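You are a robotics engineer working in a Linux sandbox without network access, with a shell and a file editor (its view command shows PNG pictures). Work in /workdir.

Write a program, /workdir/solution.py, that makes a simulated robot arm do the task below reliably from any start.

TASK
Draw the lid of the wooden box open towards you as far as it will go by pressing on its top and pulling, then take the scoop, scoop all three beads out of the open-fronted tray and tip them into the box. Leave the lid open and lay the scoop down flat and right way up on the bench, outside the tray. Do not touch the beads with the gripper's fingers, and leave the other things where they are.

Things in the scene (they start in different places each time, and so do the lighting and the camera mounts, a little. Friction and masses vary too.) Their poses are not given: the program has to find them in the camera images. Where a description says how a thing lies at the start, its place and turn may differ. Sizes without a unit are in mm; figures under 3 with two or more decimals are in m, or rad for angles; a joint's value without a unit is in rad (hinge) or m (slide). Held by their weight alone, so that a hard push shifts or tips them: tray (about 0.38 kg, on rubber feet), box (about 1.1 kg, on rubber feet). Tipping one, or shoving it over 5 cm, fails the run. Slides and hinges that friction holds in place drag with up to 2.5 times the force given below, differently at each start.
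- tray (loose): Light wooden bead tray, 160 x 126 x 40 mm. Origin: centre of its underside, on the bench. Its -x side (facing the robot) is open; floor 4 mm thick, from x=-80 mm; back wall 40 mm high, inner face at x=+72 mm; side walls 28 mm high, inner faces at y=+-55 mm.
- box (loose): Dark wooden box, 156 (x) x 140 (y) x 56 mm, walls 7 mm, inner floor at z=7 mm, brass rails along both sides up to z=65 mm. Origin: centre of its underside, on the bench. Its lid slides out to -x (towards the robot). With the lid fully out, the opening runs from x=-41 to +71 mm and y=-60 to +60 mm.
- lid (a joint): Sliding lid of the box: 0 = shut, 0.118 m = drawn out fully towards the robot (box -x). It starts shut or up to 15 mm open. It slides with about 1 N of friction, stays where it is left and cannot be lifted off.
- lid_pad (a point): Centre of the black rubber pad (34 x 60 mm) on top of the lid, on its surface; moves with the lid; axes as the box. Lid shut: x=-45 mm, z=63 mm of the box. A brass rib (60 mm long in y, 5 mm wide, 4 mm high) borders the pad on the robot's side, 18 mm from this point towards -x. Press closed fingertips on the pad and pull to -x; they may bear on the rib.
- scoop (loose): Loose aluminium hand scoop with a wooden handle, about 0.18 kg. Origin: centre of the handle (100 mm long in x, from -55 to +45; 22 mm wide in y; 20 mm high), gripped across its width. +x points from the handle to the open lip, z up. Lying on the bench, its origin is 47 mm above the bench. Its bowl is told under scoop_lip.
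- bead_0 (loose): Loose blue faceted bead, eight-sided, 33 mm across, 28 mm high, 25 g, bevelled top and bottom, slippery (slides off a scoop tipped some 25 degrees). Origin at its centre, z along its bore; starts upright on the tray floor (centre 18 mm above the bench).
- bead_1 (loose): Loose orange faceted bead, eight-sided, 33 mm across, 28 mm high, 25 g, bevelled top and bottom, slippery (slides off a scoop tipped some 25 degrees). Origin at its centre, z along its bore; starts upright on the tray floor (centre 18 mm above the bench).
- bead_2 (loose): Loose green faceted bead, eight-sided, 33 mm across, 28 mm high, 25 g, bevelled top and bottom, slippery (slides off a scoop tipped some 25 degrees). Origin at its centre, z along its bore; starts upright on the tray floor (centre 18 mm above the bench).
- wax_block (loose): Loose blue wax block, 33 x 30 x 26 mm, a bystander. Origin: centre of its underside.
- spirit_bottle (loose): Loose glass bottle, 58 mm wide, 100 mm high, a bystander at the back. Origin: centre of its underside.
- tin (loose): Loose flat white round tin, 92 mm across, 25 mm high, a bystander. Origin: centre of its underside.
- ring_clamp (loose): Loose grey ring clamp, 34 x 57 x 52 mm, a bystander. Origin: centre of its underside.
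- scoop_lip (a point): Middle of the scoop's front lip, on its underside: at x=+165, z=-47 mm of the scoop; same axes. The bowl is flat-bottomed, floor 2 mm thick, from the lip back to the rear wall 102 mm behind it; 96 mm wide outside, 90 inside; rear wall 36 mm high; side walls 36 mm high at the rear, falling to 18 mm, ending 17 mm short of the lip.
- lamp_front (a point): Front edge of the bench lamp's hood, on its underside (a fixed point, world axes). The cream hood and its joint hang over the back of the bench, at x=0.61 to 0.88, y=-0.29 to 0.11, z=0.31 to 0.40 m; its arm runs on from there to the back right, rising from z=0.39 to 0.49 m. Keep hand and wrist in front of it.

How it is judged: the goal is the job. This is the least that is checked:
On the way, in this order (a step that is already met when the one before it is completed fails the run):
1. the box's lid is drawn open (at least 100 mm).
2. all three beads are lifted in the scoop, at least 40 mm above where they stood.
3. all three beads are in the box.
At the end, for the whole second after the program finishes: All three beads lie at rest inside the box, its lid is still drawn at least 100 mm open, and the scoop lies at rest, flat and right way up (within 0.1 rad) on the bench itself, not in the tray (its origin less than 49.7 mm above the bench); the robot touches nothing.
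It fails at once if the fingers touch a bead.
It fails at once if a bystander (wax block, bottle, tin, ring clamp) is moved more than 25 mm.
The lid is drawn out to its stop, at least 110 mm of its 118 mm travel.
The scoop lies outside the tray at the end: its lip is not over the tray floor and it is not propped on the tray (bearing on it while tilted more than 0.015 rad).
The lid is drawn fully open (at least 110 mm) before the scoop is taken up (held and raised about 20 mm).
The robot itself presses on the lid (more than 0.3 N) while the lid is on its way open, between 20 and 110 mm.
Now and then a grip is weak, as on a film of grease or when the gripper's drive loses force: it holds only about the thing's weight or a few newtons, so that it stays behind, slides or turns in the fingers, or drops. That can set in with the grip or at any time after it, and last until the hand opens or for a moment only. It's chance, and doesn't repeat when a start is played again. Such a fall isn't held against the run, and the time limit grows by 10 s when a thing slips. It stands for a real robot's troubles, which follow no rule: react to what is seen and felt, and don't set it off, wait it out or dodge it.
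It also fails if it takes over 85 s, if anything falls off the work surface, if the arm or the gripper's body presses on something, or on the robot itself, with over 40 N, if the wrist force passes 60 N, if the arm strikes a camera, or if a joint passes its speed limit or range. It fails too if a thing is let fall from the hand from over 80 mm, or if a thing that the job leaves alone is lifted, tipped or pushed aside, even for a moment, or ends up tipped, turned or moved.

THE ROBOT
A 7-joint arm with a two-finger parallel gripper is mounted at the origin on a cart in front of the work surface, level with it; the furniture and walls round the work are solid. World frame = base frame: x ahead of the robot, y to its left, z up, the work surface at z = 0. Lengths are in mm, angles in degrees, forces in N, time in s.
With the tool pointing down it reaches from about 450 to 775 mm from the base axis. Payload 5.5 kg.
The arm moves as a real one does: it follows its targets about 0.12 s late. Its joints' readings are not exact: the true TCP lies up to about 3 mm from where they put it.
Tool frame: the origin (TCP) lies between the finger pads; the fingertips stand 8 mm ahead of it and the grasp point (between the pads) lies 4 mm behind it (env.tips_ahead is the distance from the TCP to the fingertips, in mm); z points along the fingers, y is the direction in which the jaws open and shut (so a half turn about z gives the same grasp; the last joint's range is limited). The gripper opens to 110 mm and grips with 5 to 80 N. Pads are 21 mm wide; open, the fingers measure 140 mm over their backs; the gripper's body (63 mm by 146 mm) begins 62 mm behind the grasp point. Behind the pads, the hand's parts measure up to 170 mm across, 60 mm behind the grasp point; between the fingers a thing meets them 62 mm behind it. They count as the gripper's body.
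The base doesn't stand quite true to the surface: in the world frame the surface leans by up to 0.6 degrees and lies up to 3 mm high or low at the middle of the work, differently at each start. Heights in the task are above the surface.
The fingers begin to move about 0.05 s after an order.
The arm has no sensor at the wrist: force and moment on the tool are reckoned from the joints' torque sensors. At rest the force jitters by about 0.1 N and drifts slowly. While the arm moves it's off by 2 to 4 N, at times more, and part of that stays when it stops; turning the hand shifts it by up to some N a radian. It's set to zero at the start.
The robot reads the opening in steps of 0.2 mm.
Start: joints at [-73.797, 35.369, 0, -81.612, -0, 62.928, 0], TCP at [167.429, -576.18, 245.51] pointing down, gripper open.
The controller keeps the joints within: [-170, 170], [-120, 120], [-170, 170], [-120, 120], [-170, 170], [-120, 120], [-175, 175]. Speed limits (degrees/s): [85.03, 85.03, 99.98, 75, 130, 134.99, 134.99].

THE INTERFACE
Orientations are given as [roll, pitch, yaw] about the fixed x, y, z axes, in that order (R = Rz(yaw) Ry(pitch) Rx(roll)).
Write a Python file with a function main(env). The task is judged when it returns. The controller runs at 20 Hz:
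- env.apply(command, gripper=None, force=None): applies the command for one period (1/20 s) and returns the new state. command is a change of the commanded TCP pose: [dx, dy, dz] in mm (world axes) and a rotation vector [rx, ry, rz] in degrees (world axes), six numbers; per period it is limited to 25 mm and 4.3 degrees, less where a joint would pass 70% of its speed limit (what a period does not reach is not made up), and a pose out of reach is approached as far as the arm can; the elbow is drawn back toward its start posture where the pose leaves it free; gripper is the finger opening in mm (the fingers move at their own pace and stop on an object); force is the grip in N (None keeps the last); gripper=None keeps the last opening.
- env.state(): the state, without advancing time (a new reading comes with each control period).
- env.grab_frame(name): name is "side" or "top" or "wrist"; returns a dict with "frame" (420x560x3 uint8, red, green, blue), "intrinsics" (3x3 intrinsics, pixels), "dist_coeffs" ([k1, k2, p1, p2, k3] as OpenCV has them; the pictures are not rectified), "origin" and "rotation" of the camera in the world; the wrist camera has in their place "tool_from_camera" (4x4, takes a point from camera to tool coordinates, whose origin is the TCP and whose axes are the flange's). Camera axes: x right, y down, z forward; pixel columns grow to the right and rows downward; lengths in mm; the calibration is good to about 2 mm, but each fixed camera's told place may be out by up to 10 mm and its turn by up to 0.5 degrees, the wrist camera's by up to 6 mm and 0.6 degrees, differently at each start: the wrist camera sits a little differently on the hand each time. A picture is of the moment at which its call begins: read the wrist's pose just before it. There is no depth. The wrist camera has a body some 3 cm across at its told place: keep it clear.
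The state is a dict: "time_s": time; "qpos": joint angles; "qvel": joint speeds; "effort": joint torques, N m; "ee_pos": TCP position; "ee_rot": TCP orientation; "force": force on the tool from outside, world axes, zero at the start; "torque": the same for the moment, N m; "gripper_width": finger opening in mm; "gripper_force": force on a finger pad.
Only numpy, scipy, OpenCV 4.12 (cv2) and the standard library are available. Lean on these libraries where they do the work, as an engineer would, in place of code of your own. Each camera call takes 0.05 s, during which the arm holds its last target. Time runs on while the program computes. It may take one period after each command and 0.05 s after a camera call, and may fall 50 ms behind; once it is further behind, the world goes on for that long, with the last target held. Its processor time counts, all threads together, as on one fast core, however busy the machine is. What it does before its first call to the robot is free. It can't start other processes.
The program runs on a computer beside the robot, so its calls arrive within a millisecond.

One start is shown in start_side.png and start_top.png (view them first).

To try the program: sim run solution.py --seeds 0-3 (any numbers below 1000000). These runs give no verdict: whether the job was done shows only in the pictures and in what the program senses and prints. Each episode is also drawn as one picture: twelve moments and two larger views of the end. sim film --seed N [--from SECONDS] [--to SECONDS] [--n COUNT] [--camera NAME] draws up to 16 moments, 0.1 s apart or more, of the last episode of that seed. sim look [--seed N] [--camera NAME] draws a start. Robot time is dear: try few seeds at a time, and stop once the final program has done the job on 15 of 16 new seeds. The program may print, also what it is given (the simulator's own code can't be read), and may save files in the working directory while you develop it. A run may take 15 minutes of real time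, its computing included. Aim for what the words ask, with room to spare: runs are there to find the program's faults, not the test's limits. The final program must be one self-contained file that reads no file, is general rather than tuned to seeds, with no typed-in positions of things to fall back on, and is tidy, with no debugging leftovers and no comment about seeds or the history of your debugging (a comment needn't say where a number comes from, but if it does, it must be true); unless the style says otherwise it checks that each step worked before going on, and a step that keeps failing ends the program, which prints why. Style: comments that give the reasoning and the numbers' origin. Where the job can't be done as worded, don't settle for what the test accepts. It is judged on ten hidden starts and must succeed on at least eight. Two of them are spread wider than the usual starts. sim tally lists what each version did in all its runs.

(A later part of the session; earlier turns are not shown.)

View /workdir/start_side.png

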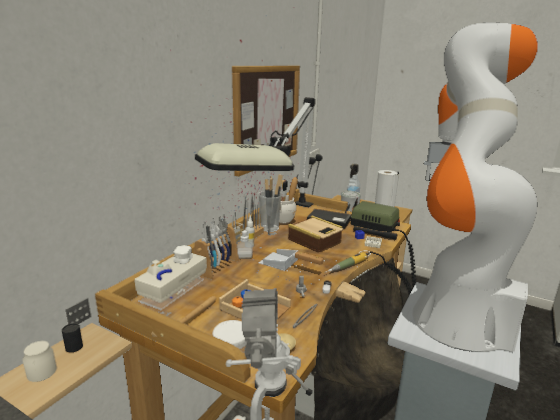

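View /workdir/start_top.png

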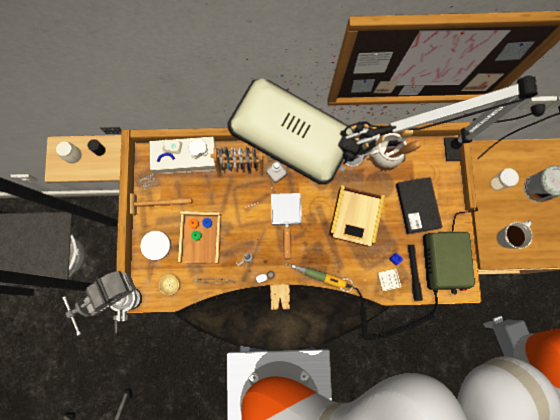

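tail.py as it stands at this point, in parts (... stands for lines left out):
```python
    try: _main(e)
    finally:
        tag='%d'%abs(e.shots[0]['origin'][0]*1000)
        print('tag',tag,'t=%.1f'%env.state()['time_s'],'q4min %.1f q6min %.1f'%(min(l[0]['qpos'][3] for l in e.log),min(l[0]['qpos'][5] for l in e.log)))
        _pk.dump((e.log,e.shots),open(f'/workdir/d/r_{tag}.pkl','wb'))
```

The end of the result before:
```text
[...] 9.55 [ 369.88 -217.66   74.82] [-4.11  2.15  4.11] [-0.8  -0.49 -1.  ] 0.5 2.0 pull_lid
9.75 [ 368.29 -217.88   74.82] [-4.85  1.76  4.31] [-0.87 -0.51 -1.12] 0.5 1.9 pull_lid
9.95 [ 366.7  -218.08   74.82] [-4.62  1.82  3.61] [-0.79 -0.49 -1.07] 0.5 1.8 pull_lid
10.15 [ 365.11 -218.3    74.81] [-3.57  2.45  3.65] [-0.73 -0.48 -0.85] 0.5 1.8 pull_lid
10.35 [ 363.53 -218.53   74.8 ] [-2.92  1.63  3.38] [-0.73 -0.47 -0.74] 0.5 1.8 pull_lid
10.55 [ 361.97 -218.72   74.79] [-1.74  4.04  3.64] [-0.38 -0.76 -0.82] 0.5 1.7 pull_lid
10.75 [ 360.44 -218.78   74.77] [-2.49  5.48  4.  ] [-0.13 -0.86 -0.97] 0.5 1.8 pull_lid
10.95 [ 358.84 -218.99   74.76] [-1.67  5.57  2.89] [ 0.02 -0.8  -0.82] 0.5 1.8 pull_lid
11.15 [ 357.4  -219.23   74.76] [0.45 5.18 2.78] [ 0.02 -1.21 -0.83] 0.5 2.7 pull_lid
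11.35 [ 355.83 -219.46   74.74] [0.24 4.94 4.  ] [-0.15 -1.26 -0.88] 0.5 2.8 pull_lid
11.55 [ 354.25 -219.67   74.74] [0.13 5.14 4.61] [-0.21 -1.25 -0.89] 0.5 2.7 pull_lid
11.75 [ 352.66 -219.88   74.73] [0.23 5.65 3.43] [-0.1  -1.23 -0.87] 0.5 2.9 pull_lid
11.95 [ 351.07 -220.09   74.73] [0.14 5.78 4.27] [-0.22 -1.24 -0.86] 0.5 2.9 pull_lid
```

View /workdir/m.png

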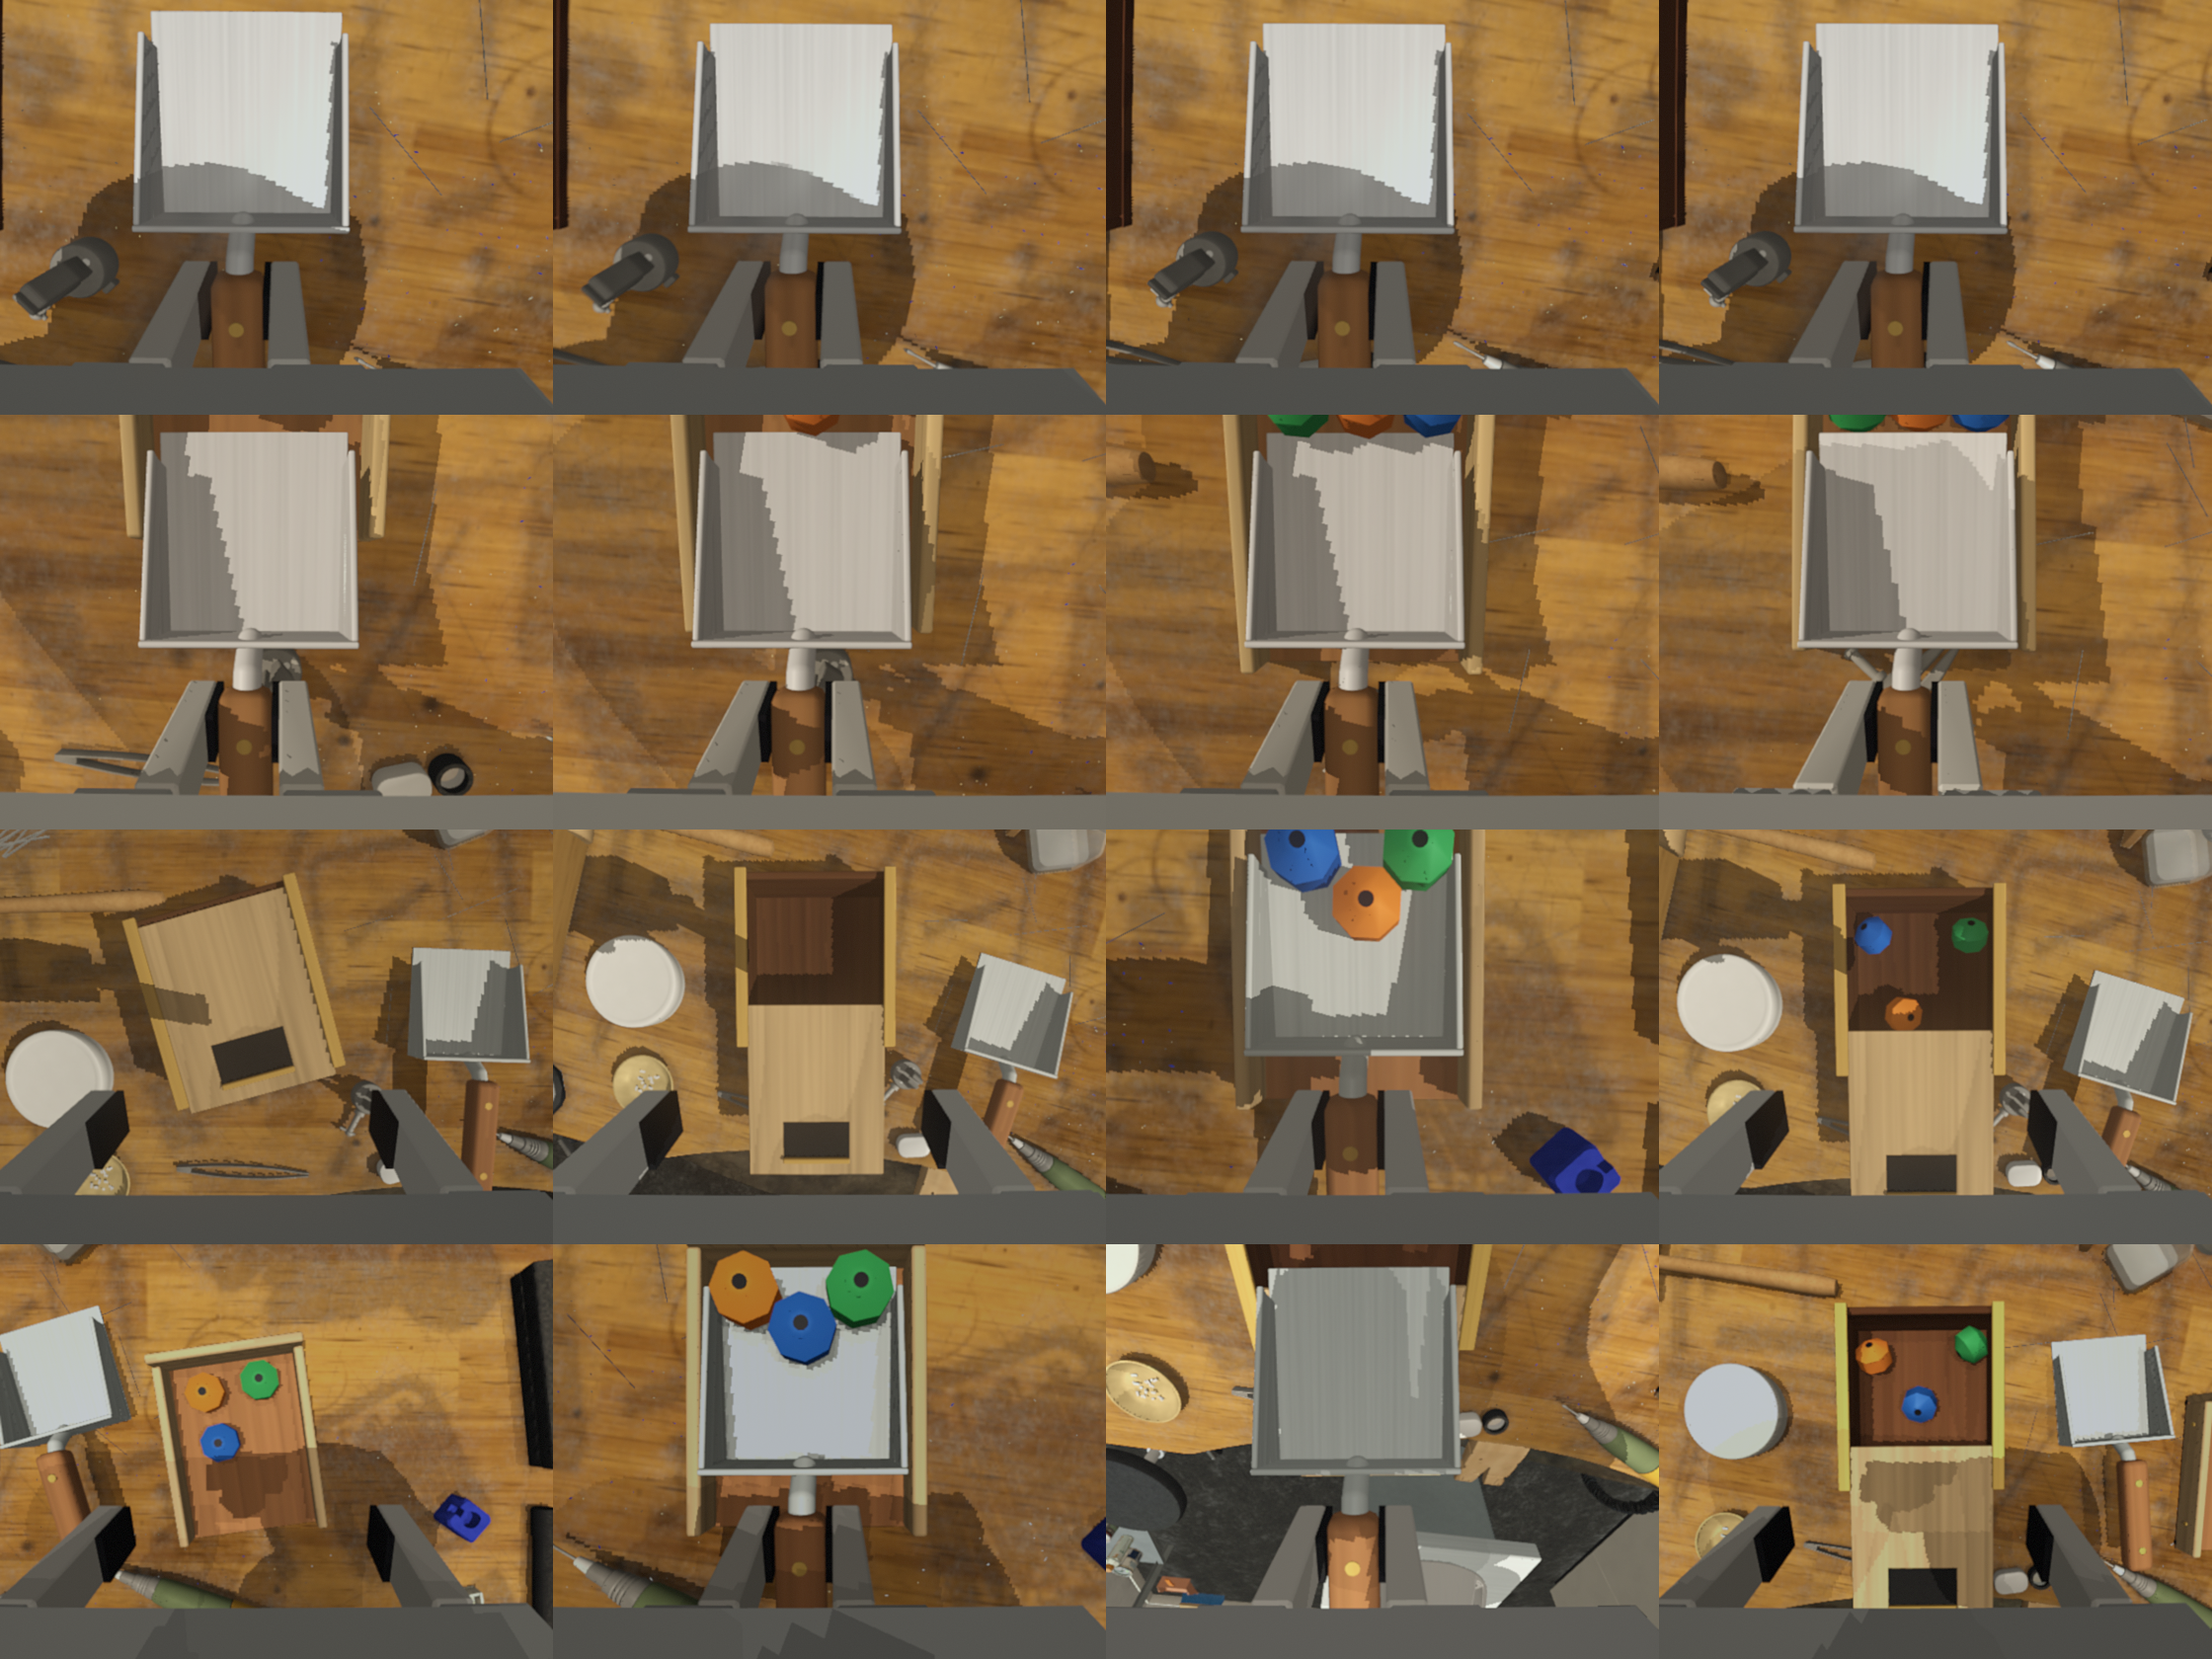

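```bash
cd /workdir; cat > solution.py <<'E'
"""Opens the box, scoops the three beads out of the tray and tips them in.

The top camera says roughly where things are; the wrist camera then fits their
known edges to about a millimetre. Heights that matter are found by touch.
While the scoop is held it is watched, and taken afresh if it slips.

Units are mm, degrees, N and s. Sizes of things are those of the task sheet
unless a comment says otherwise.
"""
import cv2
import numpy as np
from scipy.optimize import least_squares
from scipy.spatial.transform import Rotation as Rot


class Failure(Exception):
    """A step cannot be completed."""


class Slip(Exception):
    """The grip is weak, or the scoop has moved in the fingers or left them."""


# ---------------------------------------------------------------------- poses

inv = np.linalg.inv
X, Y, Z = np.eye(3)
SAME = np.eye(4)


def pose(x=0.0, y=0.0, z=0.0, roll=0.0, pitch=0.0, yaw=0.0):
    """4x4 transform. Positive pitch lowers the +x end (the scoop's lip)."""
    T = np.eye(4)
    T[:3, :3] = Rot.from_euler("xyz", [roll, pitch, yaw], degrees=True).as_matrix()
    T[:3, 3] = x, y, z
    return T


def coords(T):
    """The six arguments of pose() that give T."""
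    return np.r_[T[:3, 3], Rot.from_matrix(T[:3, :3]).as_euler("xyz", degrees=True)]


def transform(T, points):
    return np.asarray(points, float) @ T[:3, :3].T + T[:3, 3]


def raised(T, dz):
    return pose(z=dz) @ T


def span(half, step):
    return np.arange(-half, half + step / 2, step)


def yaws(half, step=2.5):
    return [pose(yaw=a) for a in span(half, step)]


def lattice(xs, ys, z=0.0):
    return np.stack(np.meshgrid(xs, ys, [z], indexing="ij"), -1)[:, :, 0]


def first(candidates, otherwise):
    """The first of the candidates; fails, saying why, if there is none."""
    for candidate in candidates:
        return candidate
    raise Failure(otherwise)


# --------------------------------------------------------------------- vision
# Pictures are kept as the logarithms of red, green and blue. A step is then as
# large in shadow as in full light, and a mix whose weights add up to zero
# hardly sees shadows at all.

def mix(r, g, b):
    return lambda log: log @ np.float32([r, g, b])


def darkness(log):
    """High for black only: a bead or the wax is bright in at least one colour."""
    return -log.max(-1)


BRIGHT = mix(0.3, 0.4, 0.3)
PALE = mix(0, 0, 1)        # the tray's pale rim against orange-brown wood
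GREY = mix(-1, 0, 1)       # metal against wood
SILVER = mix(-1, 0, 1.5)   # the same, but bright: leaves out black things
YELLOW = mix(-1, 1, 0)     # bench and brass against the box's red-brown wood
BEADS = {"blue": mix(-0.5, -0.5, 1), "green": mix(-0.5, 1, -0.5), "orange": mix(0.75, 0, -0.75)}


def sample(image, uv):
    return cv2.remap(image, np.float32(uv), None, cv2.INTER_LINEAR, borderMode=cv2.BORDER_REPLICATE)


class View:
    """A picture and the pose of the camera that took it."""

    def __init__(self, shot, camera):
        self.K, self.dist, self.camera = shot["intrinsics"], shot["dist_coeffs"], camera
        self.log = np.log(shot["frame"].astype(np.float32) + 6)  # +6 keeps black quiet

    def project(self, points):
        p = transform(inv(self.camera), points)
        p[..., 2] = np.maximum(p[..., 2], 1.0)
        uv = cv2.projectPoints(p.reshape(-1, 3), np.zeros(3), np.zeros(3), self.K, self.dist)[0]
        return uv.reshape(p.shape[:-1] + (2,))

    def spot(self, colour, plane, xs, ys, inner, outer):
        """The place on a plane where a disc of radius `inner` stands out most
        from what lies `outer` away. Returns its x, y and its contrast."""
        step = xs[1] - xs[0]
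        rim = int(outer / step) + 2
        grid = lattice(*(v[0] + step * np.arange(-rim, len(v) + rim) for v in (xs, ys)))
        image = sample(colour(self.log), self.project(transform(plane, grid)))
        size = 2 * round(inner / step) + 1
        disc = np.float32(cv2.getStructuringElement(cv2.MORPH_ELLIPSE, (size, size)))
        centre = cv2.filter2D(image, -1, disc / disc.sum())
        soft = cv2.GaussianBlur(image, (0, 0), 3 / step)
        index = np.indices(image.shape)[::-1].transpose(1, 2, 0)
        around = np.sort([sample(soft, index + outer / step * np.array([np.cos(a), np.sin(a)]))
                          for a in np.arange(12) * np.pi / 6], 0)
        # Measured against the most similar third of the ring, so that the
        # edge of something larger does not pass for a spot.
        contrast = (centre - around[-4:].mean(0))[rim:-rim, rim:-rim]
        i, j = np.unravel_index(contrast.argmax(), contrast.shape)
        return xs[i], ys[j], contrast[i, j]


class Outline:
    """Straight edges of a thing in its own frame, mirrored in y. An edge is
    (from, to, high), where `high` points to the side on which `colour` is higher."""

    def __init__(self, colour, spacing, edges):
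        self.colour = colour
        rows = []
        for a, b, high in np.float64(edges):
            length = np.linalg.norm(b - a)
            n = max(3, int(length / spacing))
            rows += [[a + (i + 0.5) / n * (b - a), (b - a) / length, high] for i in range(n)]
        rows = np.float64(rows)
        self.points, self.along, self.high = np.r_[rows, rows * [1, -1, 1]].transpose(1, 0, 2)

    def in_view(self, view, T):
        """Pixels of the edge points, and unit normals towards the high side."""
        uv, ahead, aside = view.project(transform(T, [self.points + d for d in (0, self.along, self.high)]))
        n = (ahead - uv)[:, ::-1] * [1, -1]
        n *= np.sign((n * (aside - uv)).sum(1, keepdims=True))
        return uv, n / (np.linalg.norm(n, axis=1, keepdims=True) + 1e-9)

    def search(self, view, guess, turns, dx, dy=(0,), dz=(0,)):
        """The best pose among the given turns and shifts of the guess."""
        image = cv2.GaussianBlur(self.colour(view.log), (0, 0), 2.0)
        gx, gy = (cv2.Sobel(image, cv2.CV_32F, i, 1 - i, scale=1 / 8) for i in (1, 0))
        shifts = np.float32(np.stack(np.meshgrid(dx, dy, dz), -1).reshape(-1, 3))
        best_score, best = -np.inf, guess
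        for turn in turns:
            uv, n = np.float32(self.in_view(view, guess @ turn))
            # Over so short a range a shift moves each pixel nearly linearly.
            points = transform(guess @ turn, self.points)
            per_mm = np.float32(view.project(points + guess[:3, :3].T[:, None]) - uv)
            at = uv + (shifts @ per_mm.reshape(3, -1)).reshape(len(shifts), -1, 2)
            across = sample(gx, at) * n[:, 0] + sample(gy, at) * n[:, 1]
            # Capped, so that many faint edges outvote a few hard shadows.
            score = np.clip(across, -0.02, 0.06).mean(1)
            if score.max() > best_score:
                best_score, best = score.max(), guess @ pose(*shifts[score.argmax()]) @ turn
        return best

    def refine(self, view, guess, sigma, windows=(5, 3, 2)):
        """Fits the pose to the edges found within so many pixels. `sigma` says
        how far each of its six coordinates may be off (0: fixed). Returns the
        pose and the share of the edge points in view that agree with it."""
        # Blurring logarithms would shift each edge towards its dark side.
        image = cv2.GaussianBlur(np.exp(self.colour(view.log)), (0, 0), 0.7)
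        basis = np.diag(np.float64(sigma))[np.flatnonzero(sigma)]

        def error(q):
            moved = transform(guess @ pose(*(q @ basis)), self.points[ok])
            return ((view.project(moved) - edge) * n[ok]).sum(1)

        def misfit(q):
            e = error(q) / 0.7  # Cauchy loss on the edges only, not on the prior
            return np.r_[np.sign(e) * np.sqrt(np.log1p(e ** 2)), q]

        q = np.zeros(len(basis))
        for window in windows:
            uv, n = self.in_view(view, guess @ pose(*(q @ basis)))
            steps = span(window + 0.5, 0.25)
            profile = sample(image, uv[:, None] + steps[:, None] * n[:, None])
            slope = profile[:, 4:] - profile[:, :-4]
            seen = ((uv > 3) & (uv < np.array(image.shape[::-1]) - 4)).all(1)
            ok = seen & (slope.max(1) > 0.02 * profile.mean(1))
            if ok.sum() < 10:
                return guess, 0.0
            edge = (uv + steps[2:-2][slope.argmax(1), None] * n)[ok]
            q = least_squares(misfit, q, max_nfev=6).x
        agree = (np.abs(error(q)) < 1.3).sum()
        return guess @ pose(*(q @ basis)), agree / max(seen.sum(), len(seen) / 2)


# The tops of the tray's walls.
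TRAY = Outline(PALE, 5, [((-78, 55, 27.5), (70, 55, 27.5), Y), ((-78, 63, 27.5), (70, 63, 27.5), -Y),
                         ((72, 0, 39.5), (72, 55, 39.5), X), ((80, 0, 39.5), (80, 61, 39.5), -X)])
# About the pad's centre: the pad, up to the rib, and the lid's far edge.
LID = Outline(BRIGHT, 3, [((17, 0, 0), (17, 29, 0), X), ((-15, 30, 0), (16, 30, 0), Y),
                          ((-15.5, 0, 2), (-15.5, 29, 2), -X), ((122, 0, -1), (122, 58, -1), -X)])
# What fixes the box along the lid's travel: its far wall and the rails' ends.
BOX_ENDS = Outline(YELLOW, 1.5, [((78, 0, 56), (78, 58, 56), X), ((78, 62, 65), (78, 69, 65), -X),
                                 ((-78, 62, 65), (-78, 69, 65), X)])
# The bowl seen from above (its walls are 3 mm thick). The lip may be hidden by
# beads, so the watch on the grip goes by the walls alone.
REAR_WALL = ((60, 9, -11), (60, 47, -11), X)
BOWL = Outline(GREY, 4, [((165, 0, -46), (165, 46, -46), -X), ((65, 48, -11), (146, 48, -29), -Y), REAR_WALL])
BOWL_WALLS = Outline(GREY, 4, [((63, 48, -11), (130, 48, -25.5), -Y), REAR_WALL])


def finger_pads(opening):
    """The black pads in the hand's frame; their size is fitted to wrist pictures."""
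    y, w = opening / 2, 10.3
    return Outline(BRIGHT, 1.5, [((w, y + 3, 17), (w, y + 3, -7), Y), ((-9, y + 3, 18), (9, y + 3, 18), Z),
                                 ((-9, y, -8), (9, y, -8), -Z), ((-w, y, 17), (-w, y, -7), -X)])


# ------------------------------------------------------------------------ arm
# The "hand" frame is the tool frame turned so that z points up the fingers and
# x towards the wrist camera. Negative pitch leans the wrist back to the robot.

DT = 0.05
HAND_IN_TOOL = pose(pitch=180)
TIPS = pose(z=-8)
# An iiwa 14's links (360, 420, 400 mm) reproduce the start pose with the wrist
# centre 275.5 mm behind the TCP. At the elbow's 120 degree limit the wrist is
# 410 mm from the shoulder; 8 mm are kept in hand.
SHOULDER, WRIST, MIN_REACH = 360 * Z, 275.5 * Z, 418.0
# The hood, drawn out to the right to take in the lamp's arm, and the room left
# round the wrist centre for its housing.
LAMP, WRIST_ROOM = ([610, -600, 310], [880, 110, 400]), 85.0


def reachable(hand):
    return np.linalg.norm(transform(hand, WRIST) - SHOULDER) > MIN_REACH


def within_reach(hand):
    """The pose, moved straight out from the base if it is too close in."""
    w = transform(hand, WRIST) - SHOULDER
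    radius = np.hypot(w[0], w[1])
    short = np.sqrt(max(MIN_REACH ** 2 - w[2] ** 2, 0)) - radius
    return pose(*(w[:2] / radius * max(short, 0))) @ hand


def clears_lamp(hand):
    w = transform(hand, WRIST)
    return np.linalg.norm(w - np.clip(w, *LAMP)) > WRIST_ROOM


class Arm:
    def __init__(self, env):
        self.env = env
        self.state = env.state()
        self.target = self.hand()
        self.mount_fix = SAME
        self.opening = self.grip = None
        self.watch = None  # called after every period while it is set

    def hand(self):
        return pose(*self.state["ee_pos"], *self.state["ee_rot"]) @ HAND_IN_TOOL

    def step(self, hand):
        turn = Rot.from_matrix(hand[:3, :3] @ self.target[:3, :3].T).as_rotvec(degrees=True)
        command = np.r_[hand[:3, 3] - self.target[:3, 3], turn]
        self.state = self.env.apply(command, gripper=self.opening, force=self.grip)
        self.target = hand
        if self.watch:
            self.watch()

    def wait(self, seconds):
        for _ in range(round(seconds / DT)):
            self.step(self.target)

    def settle(self):
        for _ in range(20):
            self.step(self.target)
            if np.abs(self.state["qvel"]).max() < 0.7:
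                return

    def path(self, goals, frame, speed, turn_rate, ramp):
        """Hand poses, one per period, that take `frame` (fixed in the hand)
        along straight legs. Smoothing over `ramp` s rounds corners and ends."""
        knots = np.array([coords(T) for T in [self.target @ frame, *goals]])
        legs = np.diff(knots, axis=0)
        durations = np.maximum(np.linalg.norm(legs[:, :3], axis=1) / speed,
                               np.linalg.norm(legs[:, 3:], axis=1) / turn_rate)
        times = np.r_[0, np.cumsum(durations + 1e-6)]
        ticks = np.arange(0, times[-1] + DT, DT)
        rows = np.array([np.interp(ticks, times, k) for k in knots.T]).T
        back = inv(frame)
        rows[1:] = [coords(within_reach(pose(*r) @ back) @ frame) for r in rows[1:]]
        window = np.hanning(round(ramp / DT) + 2)[1:-1]
        padded = np.pad(rows, ((len(window) - 1,) * 2, (0, 0)), "edge")
        smooth = np.array([np.convolve(c, window / window.sum(), "valid") for c in padded.T]).T
        return (pose(*r) @ back for r in smooth[1:])

    def move(self, *goals, frame=SAME, speed=280, turn_rate=45, ramp=0.5):
        for _ in range(3):
            for hand in self.path(goals, frame, speed, turn_rate, ramp):
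                self.step(hand)
            self.settle()
            off = np.abs(coords(inv(self.target) @ self.hand()))
            if off[:3].max() < 1.0 and off[3:].max() < 0.3:
                return
            # The controller drops what exceeds a joint's speed: make it up.
            self.target, goals, speed = self.hand(), goals[-1:], speed / 2
        raise Failure("the arm does not get to where it is sent")

    def touch(self, depth, speed, rise):
        """Goes down until the upward force jumps by `rise`. The reading drifts
        in motion, so it is compared with that of 0.3 s before, which is also
        what is returned (None if nothing is met)."""
        self.wait(0.1)
        history = [self.state["force"]] * 8
        for _ in range(round(depth / speed / DT)):
            self.step(raised(self.target, -speed * DT))
            history.append(self.state["force"])
            free = np.mean(history[-9:-4], 0)
            if history[-1][2] - free[2] > rise:
                # The arm is stiff (about 20 N/mm, measured on the lid): call
                # back the part of the way down that it has not yet gone.
                self.step(raised(self.target, self.hand()[2, 3] - self.target[2, 3]))
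                return free
        return None

    def look(self, in_hand=False):
        """A wrist picture, posed in the world or in the hand's frame."""
        self.state = self.env.state()
        hand = SAME if in_hand else self.hand()
        shot = self.env.grab_frame("wrist")
        return View(shot, hand @ self.mount_fix @ inv(HAND_IN_TOOL) @ shot["tool_from_camera"])

    def calibrate(self):
        """The camera's told place is up to 6 mm out, and the scoop has only
        7 mm a side in the tray. The open fingers' pads give the true place."""
        pads = finger_pads(self.state["gripper_width"])
        for _ in range(3):
            view = self.look(in_hand=True)
            T = pads.search(view, SAME, [SAME], span(8, 1), span(8, 1), span(8, 2))
            T, agree = pads.refine(view, T, [3, 3, 3, 0.3, 0.3, 0.3])
            if agree > 0.6:
                self.mount_fix = inv(T)
                return
            self.move(raised(self.target, 30))  # another background
        raise Failure("the finger pads cannot be made out in the wrist picture")


# ------------------------------------------------------------------------ job

LIP = pose(165, 0, -47)
BOWL_CENTRE = pose(112, 0, -47)
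# The pads hold the handle as far forward as they fit, where the bowl's weight
# has the least leverage on them.
GRIP = pose(32)
JAWS_CLEAR = 38     # 8 mm a side round the handle; the ring clamp may stand close by
FULL_GRIP = 80
# The scoop's underside as (x from, x to, half width, z): bowl, neck, fingertips
# on the handle, and handle.
UNDERSIDE = [(60, 165, 48, -47), (45, 60, 8, -25), (18, 46, 27, -15), (-55, 45, 11, -10)]
SLIDE_TILT = 5      # lip down, so that the lip and not the heel meets the floor
CARRY_TILT = -6     # lip up, so that the beads lean away from it
OVER_LOW_THINGS = 80    # lip height that clears box (65), ring clamp and tray
OVER_BOTTLE = 125       # leaves the heel 14 mm above the bottle, at CARRY_TILT


def grasp(lean):
    """The hand in the scoop's frame; the grasp point is 4 mm behind the TCP."""
    return GRIP @ pose(pitch=lean) @ pose(z=-4)


class Job:
    def __init__(self, env):
        self.env, self.arm = env, Arm(env)
        self.lid = self.box = self.tray = None  # poses in the world
        self.entry = None       # tray x at which the lip comes down; None: look first
        self.obstacles = None   # points of things in front of the tray, in its frame
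        self.home = None        # where the scoop lay: known to be free and in reach
        self.scoop = None       # where it lies while it is not held
        self.held = None        # its pose in the hand while it is
        self.lean = 0           # the hand's pitch on the handle when it was taken
        self.seen, self.seen_at = None, 0.0  # the watch's reference fit and last look
        self.stage = "scoop"    # then "carry", "pour", "finish"

    def say(self, text):
        print(f"[{self.env.state()['time_s']:4.1f} s] {text}")

    # ---- finding things

    def overhead(self, colour, z, inner, outer):
        """Rough x, y of a spot anywhere on the part of the bench in reach."""
        shot = self.env.grab_frame("top")
        view = View(shot, pose(*shot["origin"], *shot["rotation"]))
        return view.spot(colour, pose(z=z), np.arange(380, 700, 3.0), span(420, 3), inner, outer)[:2]

    def hover(self, over, z):
        """Puts the wrist camera about over a pose, the TCP at height z. Leaning
        back makes it look nearly straight down; x <= 580 keeps it off the lamp."""
        x, y, _, _, _, yaw = coords(over)
        self.arm.move(pose(min(x, 580), y, z, yaw=np.clip(yaw, -45, 45)) @ pose(-55, pitch=-15))

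    def find(self, name, outline, guess, half, turn):
        """Pose of a level thing within `half` mm and `turn` degrees of the guess."""
        for _ in range(3):
            view = self.arm.look()
            T = outline.search(view, guess, yaws(turn), span(half, 2.5), span(half, 2.5))
            T, agree = outline.refine(view, T, [5, 5, 4, 0, 0, 3])
            if agree > 0.6:
                return view, T
            self.arm.move(pose(-15, 0, 25) @ self.arm.target)  # moves the hand's shadow
        raise Failure(f"the {name} cannot be made out")

    # ---- lid

    def measure_lid(self, guess, half, turn, openings):
        """Finds lid and box; returns how far the lid is open, out of `openings`."""
        view, self.lid = self.find("lid", LID, guess, half, turn)
        shut = self.lid @ pose(45, 0, -63)
        box = BOX_ENDS.search(view, shut, [SAME], openings)
        self.box, _ = BOX_ENDS.refine(view, box, [2, 0, 0, 0, 0, 0], (2, 2))
        return (inv(shut) @ self.box)[0, 3]

    def pull_lid(self, stroke):
        arm, lid = self.arm, self.lid
        arm.opening, arm.grip = 0, 40
        # The pull may end too near the base for an upright hand. Leaning
        # sideways is preferred: it keeps a fingertip down behind the 4 mm rib.
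        leans = sorted((3 * p + abs(r), p, r) for p in range(25) for r in range(-22, 23, 2))
        lean = first((T for T in (pose(roll=r, pitch=p) for _, p, r in leans)
                      if reachable(lid @ pose(-stroke - 10) @ T @ inv(TIPS))), "the lid is too near the robot")
        corner = 15 * abs(lean[2, 1]) + 10.5 * abs(lean[2, 0])  # closed tips are 30 x 21 mm
        arm.move(lid @ pose(0, 0, corner + 40) @ lean, lid @ pose(0, 0, corner + 3) @ lean, frame=TIPS)
        zero = arm.touch(12, 3.5, 2.5)
        if zero is None:
            raise Failure("the fingertips do not meet the lid")

        # The tips may first slip 5 mm up to the rib, so the stop comes within
        # 8 mm after the stroke. It is met slowly, as some 7 N drag the box.
        out, travel, drag = -lid[:3, 0], 0.0, []
        while travel < stroke + 8:
            force = arm.state["force"] - zero
            if travel < stroke - 3 or not drag:
                drag.append(-force @ out)
            elif -force @ out > np.median(drag[-10:]) + 3.5:
                break
            speed = min(50, 5 + 5 * travel, max(9, 4 * (stroke - 2 - travel)))
            travel += speed * DT
            # Press with 3 N: about 7 N on the drawn lid would tip the box. The
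            # pads' own reading (half the load each) does not drift in motion.
            press = (force[2] + 2 * arm.state["gripper_force"]) / 2
            dz = np.clip(0.01 * (press - 3.0), -0.1, 0.1)
            arm.step(pose(*(out * speed * DT + Z * dz)) @ arm.target)
        arm.step(pose(*(Z - 0.7 * out)) @ arm.target)  # up, without pushing the lid back
        arm.move(raised(arm.target, 25), ramp=0.25)
        arm.opening = 110

    def open_lid(self, x, y):
        self.hover(pose(x + 45, y), 190)
        self.arm.calibrate()
        opening = self.measure_lid(pose(x, y, 63), 40, 35, np.arange(-2, 18.0))
        for _ in range(3):
            self.pull_lid(118 - opening)
            self.hover(self.box @ pose(-55), 220)
            lid = LID.search(self.arm.look(), self.box @ pose(-110, 0, 63), [SAME], span(70, 2), span(6, 2))
            expected = (inv(lid) @ self.box)[0, 3] - 45
            opening = self.measure_lid(lid, 5, 2.5, expected + span(10, 1))
            self.say(f"lid is {opening:.0f} mm open")
            if opening > 114:  # 118, less the error of the measurement
                return
        raise Failure("the lid does not come fully open")

    # ---- tray

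    def inspect_tray(self, expected_beads=3):
        """Looks squarely at the tray, its beads and the bench in front of it."""
        self.hover(self.tray @ pose(-45), 200)
        view, self.tray = self.find("tray", TRAY, self.tray, 25, 10)
        spots = [view.spot(colour, self.tray @ pose(z=20), span(70, 1.5), span(45, 1.5), 12, 22)
                 for colour in BEADS.values()]
        beads = [x for x, _, contrast in spots if contrast > 0.15]
        if len(beads) < expected_beads:
            raise Failure("not all the beads are in the tray or the scoop")
        self.entry = max(min(beads, default=0) - 24, -76)  # 7 mm short of the nearest bead

        # The scoop reaches out over the bench, where the ring clamp (52 mm
        # high, grey) or the wax block (26 mm, blue) may stand. The hand's own
        # body, at the foot of the picture, shows what grey looks like today.
        grid = lattice(np.arange(-230, -84, 1.5), span(60, 1.5), 26)
        uv = view.project(transform(self.tray, grid))
        grey = GREY(view.log)
        tint = sample(grey, uv) - np.median(grey[-20:, 150:400])
        mask = cv2.morphologyEx(np.uint8((tint > -0.3) & (uv[..., 1] < 355)), cv2.MORPH_OPEN, np.ones((3, 3)))
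        count, labels = cv2.connectedComponents(mask)
        self.obstacles = np.empty((0, 3))
        for k in range(1, count):
            top = 26 if np.median(tint[labels == k]) > 0.6 else 52
            for z in np.arange(top, 0, -13):
                self.obstacles = np.r_[self.obstacles, grid[labels == k] * [1, 1, 0] + z * Z]

    def clears_obstacles(self, lip):
        """By 7 mm sideways, which covers their parallax, and 4 mm in height."""
        x, y, z = transform(LIP @ inv(lip) @ self.tray, self.obstacles).T
        return not any(((x > x0 - 7) & (x < x1 + 7) & (abs(y) < w + 7) & (z > z0 - 4)).any()
                       for x0, x1, w, z0 in UNDERSIDE)

    def least_tilt(self, x, z, wanted):
        """The least tilt from `wanted` up at which the lip can be at x, z in the tray."""
        def fits(lip):
            hand = lip @ inv(self.held @ LIP)
            return reachable(hand) and clears_lamp(hand) and self.clears_obstacles(lip)
        return first((t for t in np.arange(wanted, 40.0) if fits(self.tray @ pose(x, 0, z, pitch=t))),
                     "there is no room for the scoop at the tray")

    def in_tray(self, scoop):
        x, y, z = (inv(self.tray) @ scoop @ LIP)[:3, 3]
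        return -80 < x < 80 and abs(y) < 20 and z < 45

    # ---- holding the scoop

    def bench_height(self):
        """Between tray and box. Their fits give height better than the small bowl's."""
        return (self.tray[2, 3] + self.box[2, 3]) / 2

    def lying_flat(self, view, scoop, support):
        x, y, _, _, _, yaw = coords(scoop)
        return BOWL.refine(view, pose(x, y, support + 47, yaw=yaw), [5, 5, 0, 0, 0, 3], (7, 3, 2))

    def find_scoop(self, x, y):
        self.hover(pose(x - 20, y), 130)
        view, scoop = self.find("scoop", BOWL, pose(x, y) @ inv(BOWL_CENTRE), 65, 40)
        self.home = self.scoop = self.lying_flat(view, scoop, self.bench_height())[0]

    def pour_pose(self, tilt):
        """The lip 13 mm past the lid's edge and just above the rails: the beads
        drop 60 mm, and the wrist is as far from the lamp as it can be."""
        return self.box @ pose(-28, 0, 67, pitch=tilt)

    def take_scoop(self):
        """Leaning back lets the camera see the lip and keeps the wrist off the
        lamp when tipping, but costs reach here and at the tray's back wall."""
        arm = self.arm
        wanted = next((p for p in range(-12, -20, -1) if clears_lamp(self.pour_pose(35) @ inv(LIP) @ grasp(p))), -20)
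        at_wall = self.tray @ pose(60, 0, 4, pitch=3) @ inv(LIP)
        self.lean = first((p for p in range(wanted, 35) if all(reachable(T @ grasp(p)) for T in (self.scoop, at_wall))),
                          "the scoop is out of reach")
        hand = self.scoop @ grasp(self.lean)
        arm.opening = JAWS_CLEAR
        if np.linalg.norm(hand[:3, 3] - arm.target[:3, 3]) > 20:
            arm.move(raised(hand, 45), raised(hand, 5))
        else:
            arm.move(raised(hand, 5), speed=80, turn_rate=25, ramp=0.3)
        arm.touch(5, 15, 5.0)  # in case the handle lies on something
        arm.opening, arm.grip = 0, FULL_GRIP
        arm.wait(0.45)
        self.held = inv(arm.hand()) @ self.scoop
        self.start_watch()
        self.say("scoop taken")

    def start_watch(self):
        self.seen, _ = BOWL_WALLS.refine(self.arm.look(in_hand=True), self.held, [3, 1, 3, 1, 1, 1], (8, 3, 2))
        self.arm.watch = self.check_hold

    def check_hold(self):
        """A failing drive shows in the grip force; grease only in the picture.
        Once the beads are on their way, only real movement is worth stopping for."""
        state = self.arm.state
        if not 18 < state["gripper_width"] < 27:  # the handle is 22 mm wide
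            raise Slip
        if self.stage == "scoop" and state["gripper_force"] < FULL_GRIP / 2:
            raise Slip
        if state["time_s"] - self.seen_at > 0.33:
            self.seen_at = state["time_s"]
            T, agree = BOWL_WALLS.refine(self.arm.look(in_hand=True), self.seen, [2, 0.5, 1, 0.5, 3, 0.5], (6, 2))
            change = np.abs(coords(inv(self.seen @ GRIP) @ T @ GRIP))
            # With a firm grip the fit wanders by up to 1 mm and 1 degree.
            if agree < 0.45 or change[:3].max() > 3 or change[4] > 2.5:
                raise Slip

    def measure_hold(self):
        """Finds the scoop in the fingers again: it turns about the pads, lip down."""
        view = self.arm.look(in_hand=True)
        turns = [pose(pitch=p) @ inv(GRIP) for p in np.arange(-10, 70, 2.0)]
        T = BOWL.search(view, inv(grasp(self.lean)) @ GRIP, turns, np.arange(-10, 31, 2.0), span(2, 1), span(12, 3))
        T, agree = BOWL.refine(view, T, [3, 1, 3, 1, 3, 1])
        if agree < 0.35:
            raise Failure("the scoop has slipped and cannot be made out in the fingers")
        self.held = T

    def beads_in_bowl(self):
        """Counts the beads whose centre is behind the lip, that is whose near
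        side is 18 mm behind it or more. Their far side may be out of view."""
        view = self.arm.look(in_hand=True)
        uv = view.project(transform(self.held, lattice(np.arange(66, 149.0), span(42, 1), -30)))
        patch = sample(view.log, uv)
        patch -= np.median(patch, (0, 1))  # mostly bare metal: takes out the light's tint
        colours = np.array([colour(patch) for colour in BEADS.values()])
        masks = [(colours.argmax(0) == k) & (colours[k] > 0.45) & (uv[..., 1] > 0) for k in range(3)]
        return sum(cv2.erode(np.uint8(m), np.ones((3, 7)), borderValue=0).any() for m in masks)

    def lift_clear(self, height):
        """Waypoint for the lip, straight up, with lip and heel at least this high."""
        scoop = self.arm.target @ self.held
        lowest = transform(scoop, [(x, y, -47) for x in (60, 165) for y in (-48, 48)])[:, 2].min()
        return raised(scoop @ LIP, max(height - lowest, 0))

    def set_down(self, place):
        """Lowers the scoop, whose lip is over its place, until it lies flat; lets go."""
        arm, lip = self.arm, self.held @ LIP
        tilt = self.set_down_tilt(place)
        arm.move(raised(place @ LIP @ pose(pitch=tilt), 4 + tilt / 4), frame=lip, speed=150, ramp=0.35)
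        arm.watch = None
        arm.touch(8 + tilt / 2, 6 + tilt / 3, 2.5)
        if tilt:
            # With the lip down and the grip eased, the pads act as a hinge.
            arm.grip = 5
            hinge = pose(*transform(inv(self.held), 4 * Z))
            swing = [(place @ LIP @ pose(pitch=t) @ inv(LIP) @ hinge)[:3, 3] for t in np.linspace(tilt, 0.5, 6)]
            turn = coords(arm.target)[3:]
            arm.move(*(pose(*p, *turn) for p in swing[1:]), frame=pose(z=4), speed=60, ramp=0.3)
        arm.opening, self.held = JAWS_CLEAR, None
        arm.wait(0.4)
        view = arm.look()
        guess = BOWL.search(view, place, yaws(10, 1), span(24, 1.5), span(12, 1.5))
        self.scoop, agree = self.lying_flat(view, guess, place[2, 3] - 47)
        if agree < 0.5:
            self.find_fallen_scoop(place)

    def set_down_tilt(self, place):
        """0 if the hand can put the scoop down level, else the tilt it hangs at."""
        hand = place @ inv(self.held)
        if reachable(pose(3) @ hand) and coords(hand)[4] > -22:
            return 0.0
        return max(coords(grasp(self.lean) @ self.held)[4], 0.0)

    def take_home(self):
        lip = self.held @ LIP
        over = self.home @ LIP @ pose(pitch=self.set_down_tilt(self.home))
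        away = np.linalg.norm((self.arm.target @ lip - over)[:2, 3])
        if away > 25:
            height = OVER_LOW_THINGS + 15  # it may droop on the way
            self.arm.move(self.lift_clear(height), raised(over, height), frame=lip, speed=220)
            if not self.arm.watch:
                return self.reassess() and self.set_down(self.home)
        self.set_down(self.home)

    # ---- when the grip fails

    def find_fallen_scoop(self, last):
        """The scoop may have come to rest on or against something, so all six
        coordinates are fitted, first from afar and then from close by."""
        arm = self.arm
        arm.move(raised(arm.target, 40))
        arm.opening, self.held = 110, None
        x, y, _, _, _, yaw = coords(last @ BOWL_CENTRE)
        self.hover(pose(x - 20, y), 230)
        view = arm.look()
        dx, dy, _ = view.spot(SILVER, pose(x, y, 30), span(100, 3), span(120, 3), 42, 82)
        turns = [pose(pitch=p, yaw=yaw + a) @ inv(BOWL_CENTRE) for p in (-15, 0, 15, 30) for a in span(48, 4)]
        T = BOWL.search(view, pose(x + dx, y + dy, 35), turns, span(27, 3), span(27, 3), span(36, 12))
        T, _ = BOWL.refine(view, T, [5, 5, 10, 10, 10, 4], (7, 5, 3, 2))
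        self.hover(T @ pose(80), T[2, 3] + 70)
        view = arm.look()
        turns = [pose(roll=r, pitch=p) @ inv(BOWL_CENTRE) for r in span(8, 4) for p in span(8, 4)]
        T = BOWL.search(view, T @ BOWL_CENTRE, turns, span(8, 2), span(8, 2), span(12, 3))
        self.scoop, agree = BOWL.refine(view, T, [4, 4, 6, 8, 8, 3])
        if agree < 0.5:
            raise Failure("the scoop has fallen and cannot be made out")
        _, _, z, roll, pitch, _ = coords(self.scoop)
        support = self.tray[2, 3] + 4 if self.in_tray(self.scoop) else self.bench_height()
        if max(abs(roll), abs(pitch)) < 4 and abs(z - 47 - support) < 8:
            self.scoop = self.lying_flat(view, self.scoop, support)[0]

    def reassess(self):
        """Brings the scoop's pose up to date; False if it has left the hand."""
        self.arm.settle()
        if self.arm.state["gripper_width"] < 15:
            self.find_fallen_scoop(self.arm.target @ self.held)
            return False
        self.measure_hold()
        return True

    def recover(self):
        """Opening the hand ends a weak grip, so the scoop is put down and taken
        afresh, unless that would risk the beads or they are already in the box."""
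        self.arm.watch = None
        self.say("the grip has slipped")
        if not self.reassess():
            if self.stage in ("scoop", "carry"):
                self.stage, self.entry = "scoop", self.entry if self.in_tray(self.scoop) else None
            return
        scoop = self.arm.target @ self.held
        loaded = self.beads_in_bowl() == 3
        x, _, z = (inv(self.tray) @ scoop @ LIP)[:3, 3]
        place = self.tray @ pose(np.clip(x, 25, 66), 0, 4)
        if self.in_tray(scoop) and (loaded or z < 12) and self.clears_obstacles(place):
            self.stage = "scoop"
            self.set_down(place @ inv(LIP))
        elif self.stage in ("pour", "finish") or loaded:
            self.stage = "carry" if self.stage == "scoop" else self.stage
            self.start_watch()
        else:
            if self.stage == "carry" or self.in_tray(scoop):
                self.entry = None  # the beads have been moved
            self.stage = "scoop"
            self.take_home()

    # ---- beads

    def push_under_beads(self, x, floor_known):
        """Slides the lip along the tray's floor from x. The beads go ahead of it
        until the back wall holds them; then they ride up into the bowl."""
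        arm, lip = self.arm, self.held @ LIP
        # Tilt along the way, changing by no more than 0.3 degrees a millimetre.
        xs = np.arange(x, 76, 2.0)
        need = np.array([self.least_tilt(v, 4, SLIDE_TILT) for v in xs])
        tilts = (need - 0.3 * np.abs(xs[:, None] - xs)).max(1)

        def at(x, z):
            return self.tray @ pose(x, 0, z, pitch=np.interp(x, xs, tilts))

        if floor_known:
            arm.move(at(x, 9), frame=lip, speed=60, turn_rate=20, ramp=0.3)
        else:
            arm.move(self.lift_clear(OVER_LOW_THINGS), at(x, OVER_LOW_THINGS), at(x, 9), frame=lip, speed=200)
        zero = arm.touch(11, 6, 2.0)
        floor = z = (inv(self.tray) @ arm.target @ lip)[2, 3]
        if zero is None or floor > 8:
            return None

        # Three beads abreast are wider than the bowl and stop it some 12 mm
        # short of the wall, resting on the lip. Pushing on would shove the tray.
        push = []
        while x < 71:
            force = arm.state["force"] - zero
            push.append(-force @ self.tray[:3, 0])
            if x > 62 and min(push[-3:]) > np.median(push) + 1.5:
                break
            x += (35 if x < 50 else 18) * DT
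            # 1 N on the lip follows the bench's lean, up to 1 mm over the way.
            z = np.clip(z + 0.03 * (force[2] - 1.0), floor - 1.0, floor + 0.8)
            arm.step(at(x, z) @ inv(lip))
        return x, z

    def scoop_beads(self):
        arm, lip = self.arm, self.held @ LIP
        inside = self.in_tray(arm.target @ self.held)
        if not inside and self.beads_in_bowl() == 3:
            return
        start = min((inv(self.tray) @ arm.target @ lip)[0, 3], 60) if inside else self.entry
        for _ in range(3):
            end = self.push_under_beads(start, inside)
            if end is None:  # came down on something: try further out
                start, inside = max(start - 15, -76), False
                continue
            # Tip back while the wall still holds the beads, then draw away from it.
            x, z = end
            way = [(x, z + 1, 1), (x - 1, z + 13, CARRY_TILT), (x - 8, z + 20, CARRY_TILT)]
            arm.move(*(self.tray @ pose(x, 0, z, pitch=self.least_tilt(x, z, t)) for x, z, t in way),
                     frame=lip, speed=50, turn_rate=15, ramp=0.4)
            count = self.beads_in_bowl()
            self.say(f"{count} beads in the scoop")
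            if count == 3:
                return
            start, inside = 20, True
            arm.move(self.tray @ pose(start, 0, z + 20, pitch=self.least_tilt(start, 4, SLIDE_TILT)),
                     frame=lip, speed=60, turn_rate=20)
        raise Failure("the beads will not all go into the scoop")

    def carry_beads(self):
        """Gently: a bead on the very lip topples at about a third of g. At the
        limit of reach, 160 mm/s also keeps the base joint below its speed cap."""
        self.arm.move(self.lift_clear(55), self.lift_clear(OVER_BOTTLE - 10),
                      self.box @ pose(-10, 0, OVER_BOTTLE, pitch=CARRY_TILT), self.box @ pose(-10, 0, 90, pitch=-4),
                      frame=self.held @ LIP, speed=160, turn_rate=20, ramp=0.7)
        if self.beads_in_bowl() < 3:
            raise Failure("a bead has fallen off the scoop on the way")

    def pour_beads(self):
        """Beads slide at some 25 degrees. Where the lamp allows little more
        than that, a shake of about 1 m/s2 stands in for the rest."""
        arm, lip = self.arm, self.held @ LIP
        if self.beads_in_bowl() == 0:
            return
        tilt = first((t for t in range(36, 0, -1) if clears_lamp(self.pour_pose(t) @ inv(lip))),
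                     "the lamp is in the way over the box")
        way = [self.box @ pose(-18, 0, 75, pitch=8)] if coords(arm.target @ lip)[4] < 5 else []
        arm.move(*way, self.pour_pose(tilt), frame=lip, speed=100, turn_rate=22)
        for _ in range(5):
            arm.wait(0.3)
            if self.beads_in_bowl() == 0:
                return arm.wait(0.3)  # one may still be on the last few mm
            rest = arm.target
            for k in range(1, 25):
                arm.step(pose(*(self.box[:3, 0] * 8 * np.sin(k * np.pi / 4))) @ rest)
        raise Failure("the beads do not slide off the scoop")

    # ---- the whole job

    def use_scoop(self):
        """Goes on from whichever stage has been reached."""
        if self.held is None:
            if self.stage == "scoop" and self.entry is None:
                self.arm.move(raised(self.arm.target, 60))
                self.arm.opening = 110
                self.inspect_tray(expected_beads=3 - self.beads_lying_in_scoop())
            self.take_scoop()
        if self.stage == "scoop":
            self.scoop_beads()
            self.stage = "carry"
        if self.stage == "carry":
            self.carry_beads()
            self.stage = "pour"
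        if self.stage == "pour":
            self.pour_beads()
            self.say("beads tipped out")
            self.stage = "finish"
        self.take_home()

    def beads_lying_in_scoop(self):
        self.hover(self.scoop @ pose(100), self.scoop[2, 3] + 100)
        view, plane = self.arm.look(), self.scoop @ pose(118, 0, -31)
        return sum(view.spot(colour, plane, span(42, 1.5), span(33, 1.5), 12, 22)[2] > 0.2 for colour in BEADS.values())

    def final_check(self):
        arm = self.arm
        arm.move(raised(arm.target, 70), ramp=0.4)
        arm.opening = 110
        self.hover(self.box @ pose(-20), 220)
        opening = self.measure_lid(self.lid, 15, 5, np.arange(95, 125.0))
        view, plane = arm.look(), self.box @ pose(12, 0, 22)
        unseen = [name for name, colour in BEADS.items()
                  if view.spot(colour, plane, span(51, 1.5), span(51, 1.5), 12, 22)[2] < 0.15]
        self.say(f"scoop laid down, lid {opening:.0f} mm open, {3 - len(unseen)} beads seen in the box")
        if unseen:
            raise Failure(f"not seen in the box (may be under the lid): {', '.join(unseen)} bead")

    def run(self):
        pad = self.overhead(darkness, 63, 14, 42)
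        bowl = self.overhead(SILVER, 15, 50, 82)
        x, y = self.overhead(BEADS["green"], 20, 12, 24)
        self.open_lid(*pad)
        tray = pose(x - 30, y)  # the beads lie in the tray's far half
        self.hover(tray @ pose(-20), 200)
        _, self.tray = self.find("tray", TRAY, tray, 65, 35)
        self.inspect_tray()
        self.find_scoop(*bowl)
        for _ in range(12):
            try:
                self.use_scoop()
                if np.abs(coords(inv(self.home) @ self.scoop)[2:5]).max() < 1:  # flat on the bench
                    return self.final_check()
            except Slip:
                self.recover()
        raise Failure("the scoop keeps slipping")


def main(env):
    try:
        Job(env).run()
    except Failure as why:
        print("Stopped:", why)
E
cat > tail.py <<'E'

# ---- dev harness
import pickle as _pk, sys as _sys, os as _os, json as _json
np.set_printoptions(precision=1, suppress=True, linewidth=200)
_main = main
_FAULT = None
class _Env:
    def __init__(s, env): s.env=env; s.log=[]; s.shots=[]; s.tips_ahead=env.tips_ahead; s.t0=None; s.done=False; s.fault=None
    def state(s): return s.env.state()
    def apply(s, c, gripper=None, force=None):
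        f=_sys._getframe(1); names=[]
        while f and len(names)<7: names.append(f.f_code.co_name); f=f.f_back
        if s.fault and not s.done:
            fn,delay,dur,F=s.fault; t=s.env.state()['time_s']
            if s.t0 is None and fn in names: s.t0=t+delay
            if s.t0 is not None and t>=s.t0:
                if t>s.t0+dur or gripper>30: s.done=True
                elif F==0: gripper=34
                else: force=F
        st=s.env.apply(c, gripper=gripper, force=force)
        s.log.append((st,np.array(c),names)); return st
    def grab_frame(s, n):
        st=s.env.state(); f=s.env.grab_frame(n); s.shots.append(dict(f,state=st,name=n)); return f
def _wrap(name, after):
    g=getattr(Job,name)
    def w(self,*a,**k):
        r=g(self,*a,**k); after(self,r,*a); return r
    setattr(Job,name,w)
_wrap('measure_lid',lambda j,r,*a:print('  box',coords(j.box)[[0,1,2,5]],'open %.1f'%r))
_wrap('inspect_tray',lambda j,r,*a:print('  tray',coords(j.tray)[[0,1,2,5]],'entry',j.entry,'obst',len(j.obstacles),j.obstacles.max(0) if len(j.obstacles) else ''))
_wrap('take_scoop',lambda j,r:print('  scoop',coords(j.scoop),'lean',j.lean))
_wrap('measure_hold',lambda j,r:print('  hold',coords(inv(GRIP)@grasp(j.lean)@j.held@GRIP),j.stage,'F %.0f'%j.arm.state['gripper_force']))
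_wrap('push_under_beads',lambda j,r,x,k:print('  push',x,np.array(r),'tilt',j.least_tilt(x,4,5),j.least_tilt(60,4,5)))
_wrap('pour_beads',lambda j,r:print('  pour',coords(inv(j.box)@j.arm.target@j.held@LIP)))
_wrap('set_down',lambda j,r,p:print('  down',coords(inv(p)@j.scoop)))
_wrap('find_fallen_scoop',lambda j,r,p:print('  fallen',coords(j.scoop)))
def main(env):
    e=_Env(env)
    if _os.path.exists('/workdir/fault.json'): e.fault=_json.load(open('/workdir/fault.json'))
    try: _main(e)
    finally:
        tag='%d'%abs(e.shots[0]['origin'][0]*1000)
        print('tag',tag,'t=%.1f'%env.state()['time_s'],'q4min %.1f q6min %.1f'%(min(l[0]['qpos'][3] for l in e.log),min(l[0]['qpos'][5] for l in e.log)))
        _pk.dump((e.log,e.shots),open(f'/workdir/d/r_{tag}.pkl','wb'))
E
cat > go.sh <<'E'
cat solution.py tail.py > dev.py; sim run dev.py --seeds $1 | grep -v "printed:" | sed 's/peaks (.*limit)//'
E
rm head.py body.py
python3 - <<'E'
import pickle,time,numpy as np
from solution import *
log,shots=pickle.load(open('d/r_328719.pkl','rb'))
f=shots[20]
t=time.process_time();v=View(f,inv(HAND_IN_TOOL)@f['tool_from_camera']);print(BOWL_WALLS.refine(v,inv(grasp(-9))@pose(2),[2,.5,1,.5,3,.5],(6,2))[1],time.process_time()-t)
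f=shots[0];v=View(f,pose(*f['origin'],*f['rotation']));t=time.process_time();print(v.spot(darkness,pose(z=63),np.arange(380,700,3.),span(420,3),14,42),time.process_time()-t)
E
sh go.sh 23
```

```text
1.0 0.02185641099999991
(np.float64(491.0), np.float64(180.0), np.float32(1.4573116)) 0.047967573999999846
seed 23: ran (47.69 s, 0.24 s of it while the program computed)
  : {'wrist_N': 9.14, 'joint_speed': 0.56}
      box [ 523.8 -196.     5.4    7.8] open 8.6
      box [ 523.  -196.1    4.8    7.8] open 117.7
    [11.8 s] lid is 118 mm open
      tray [598.7 157.2   2.9   4.5] entry -22.0 obst 1636 [-132.5   21.    52. ]
    [19.1 s] scoop taken
      scoop [445.  -25.2  50.9   0.    0.   -3.3] lean -12
    [19.2 s] the grip has slipped
      hold [-0.8 -0.3  1.   0.2 -0.8 -0.1] scoop F 14
      down [ 0.7  1.2  0.   0.   0.  -0.7]
    [22.2 s] scoop taken
      scoop [445.8 -24.1  50.9   0.    0.   -4.1] lean -12
      push -22.0 [71.3  4.2] tilt 15.0 5.0
    [31.2 s] 2 beads in the scoop
      push 20 [71.3  4.8] tilt 6.0 5.0
    [38.2 s] 2 beads in the scoop
      push 20 [71.3  5.5] tilt 6.0 5.0
    [44.9 s] 2 beads in the scoop
    Stopped: the beads will not all go into the scoop
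    tag 308560 t=46.3 q4min -118.9 q6min 10.8
seed 23 drawn, picture: /workdir/pics/film_13_23.png
1 run
```

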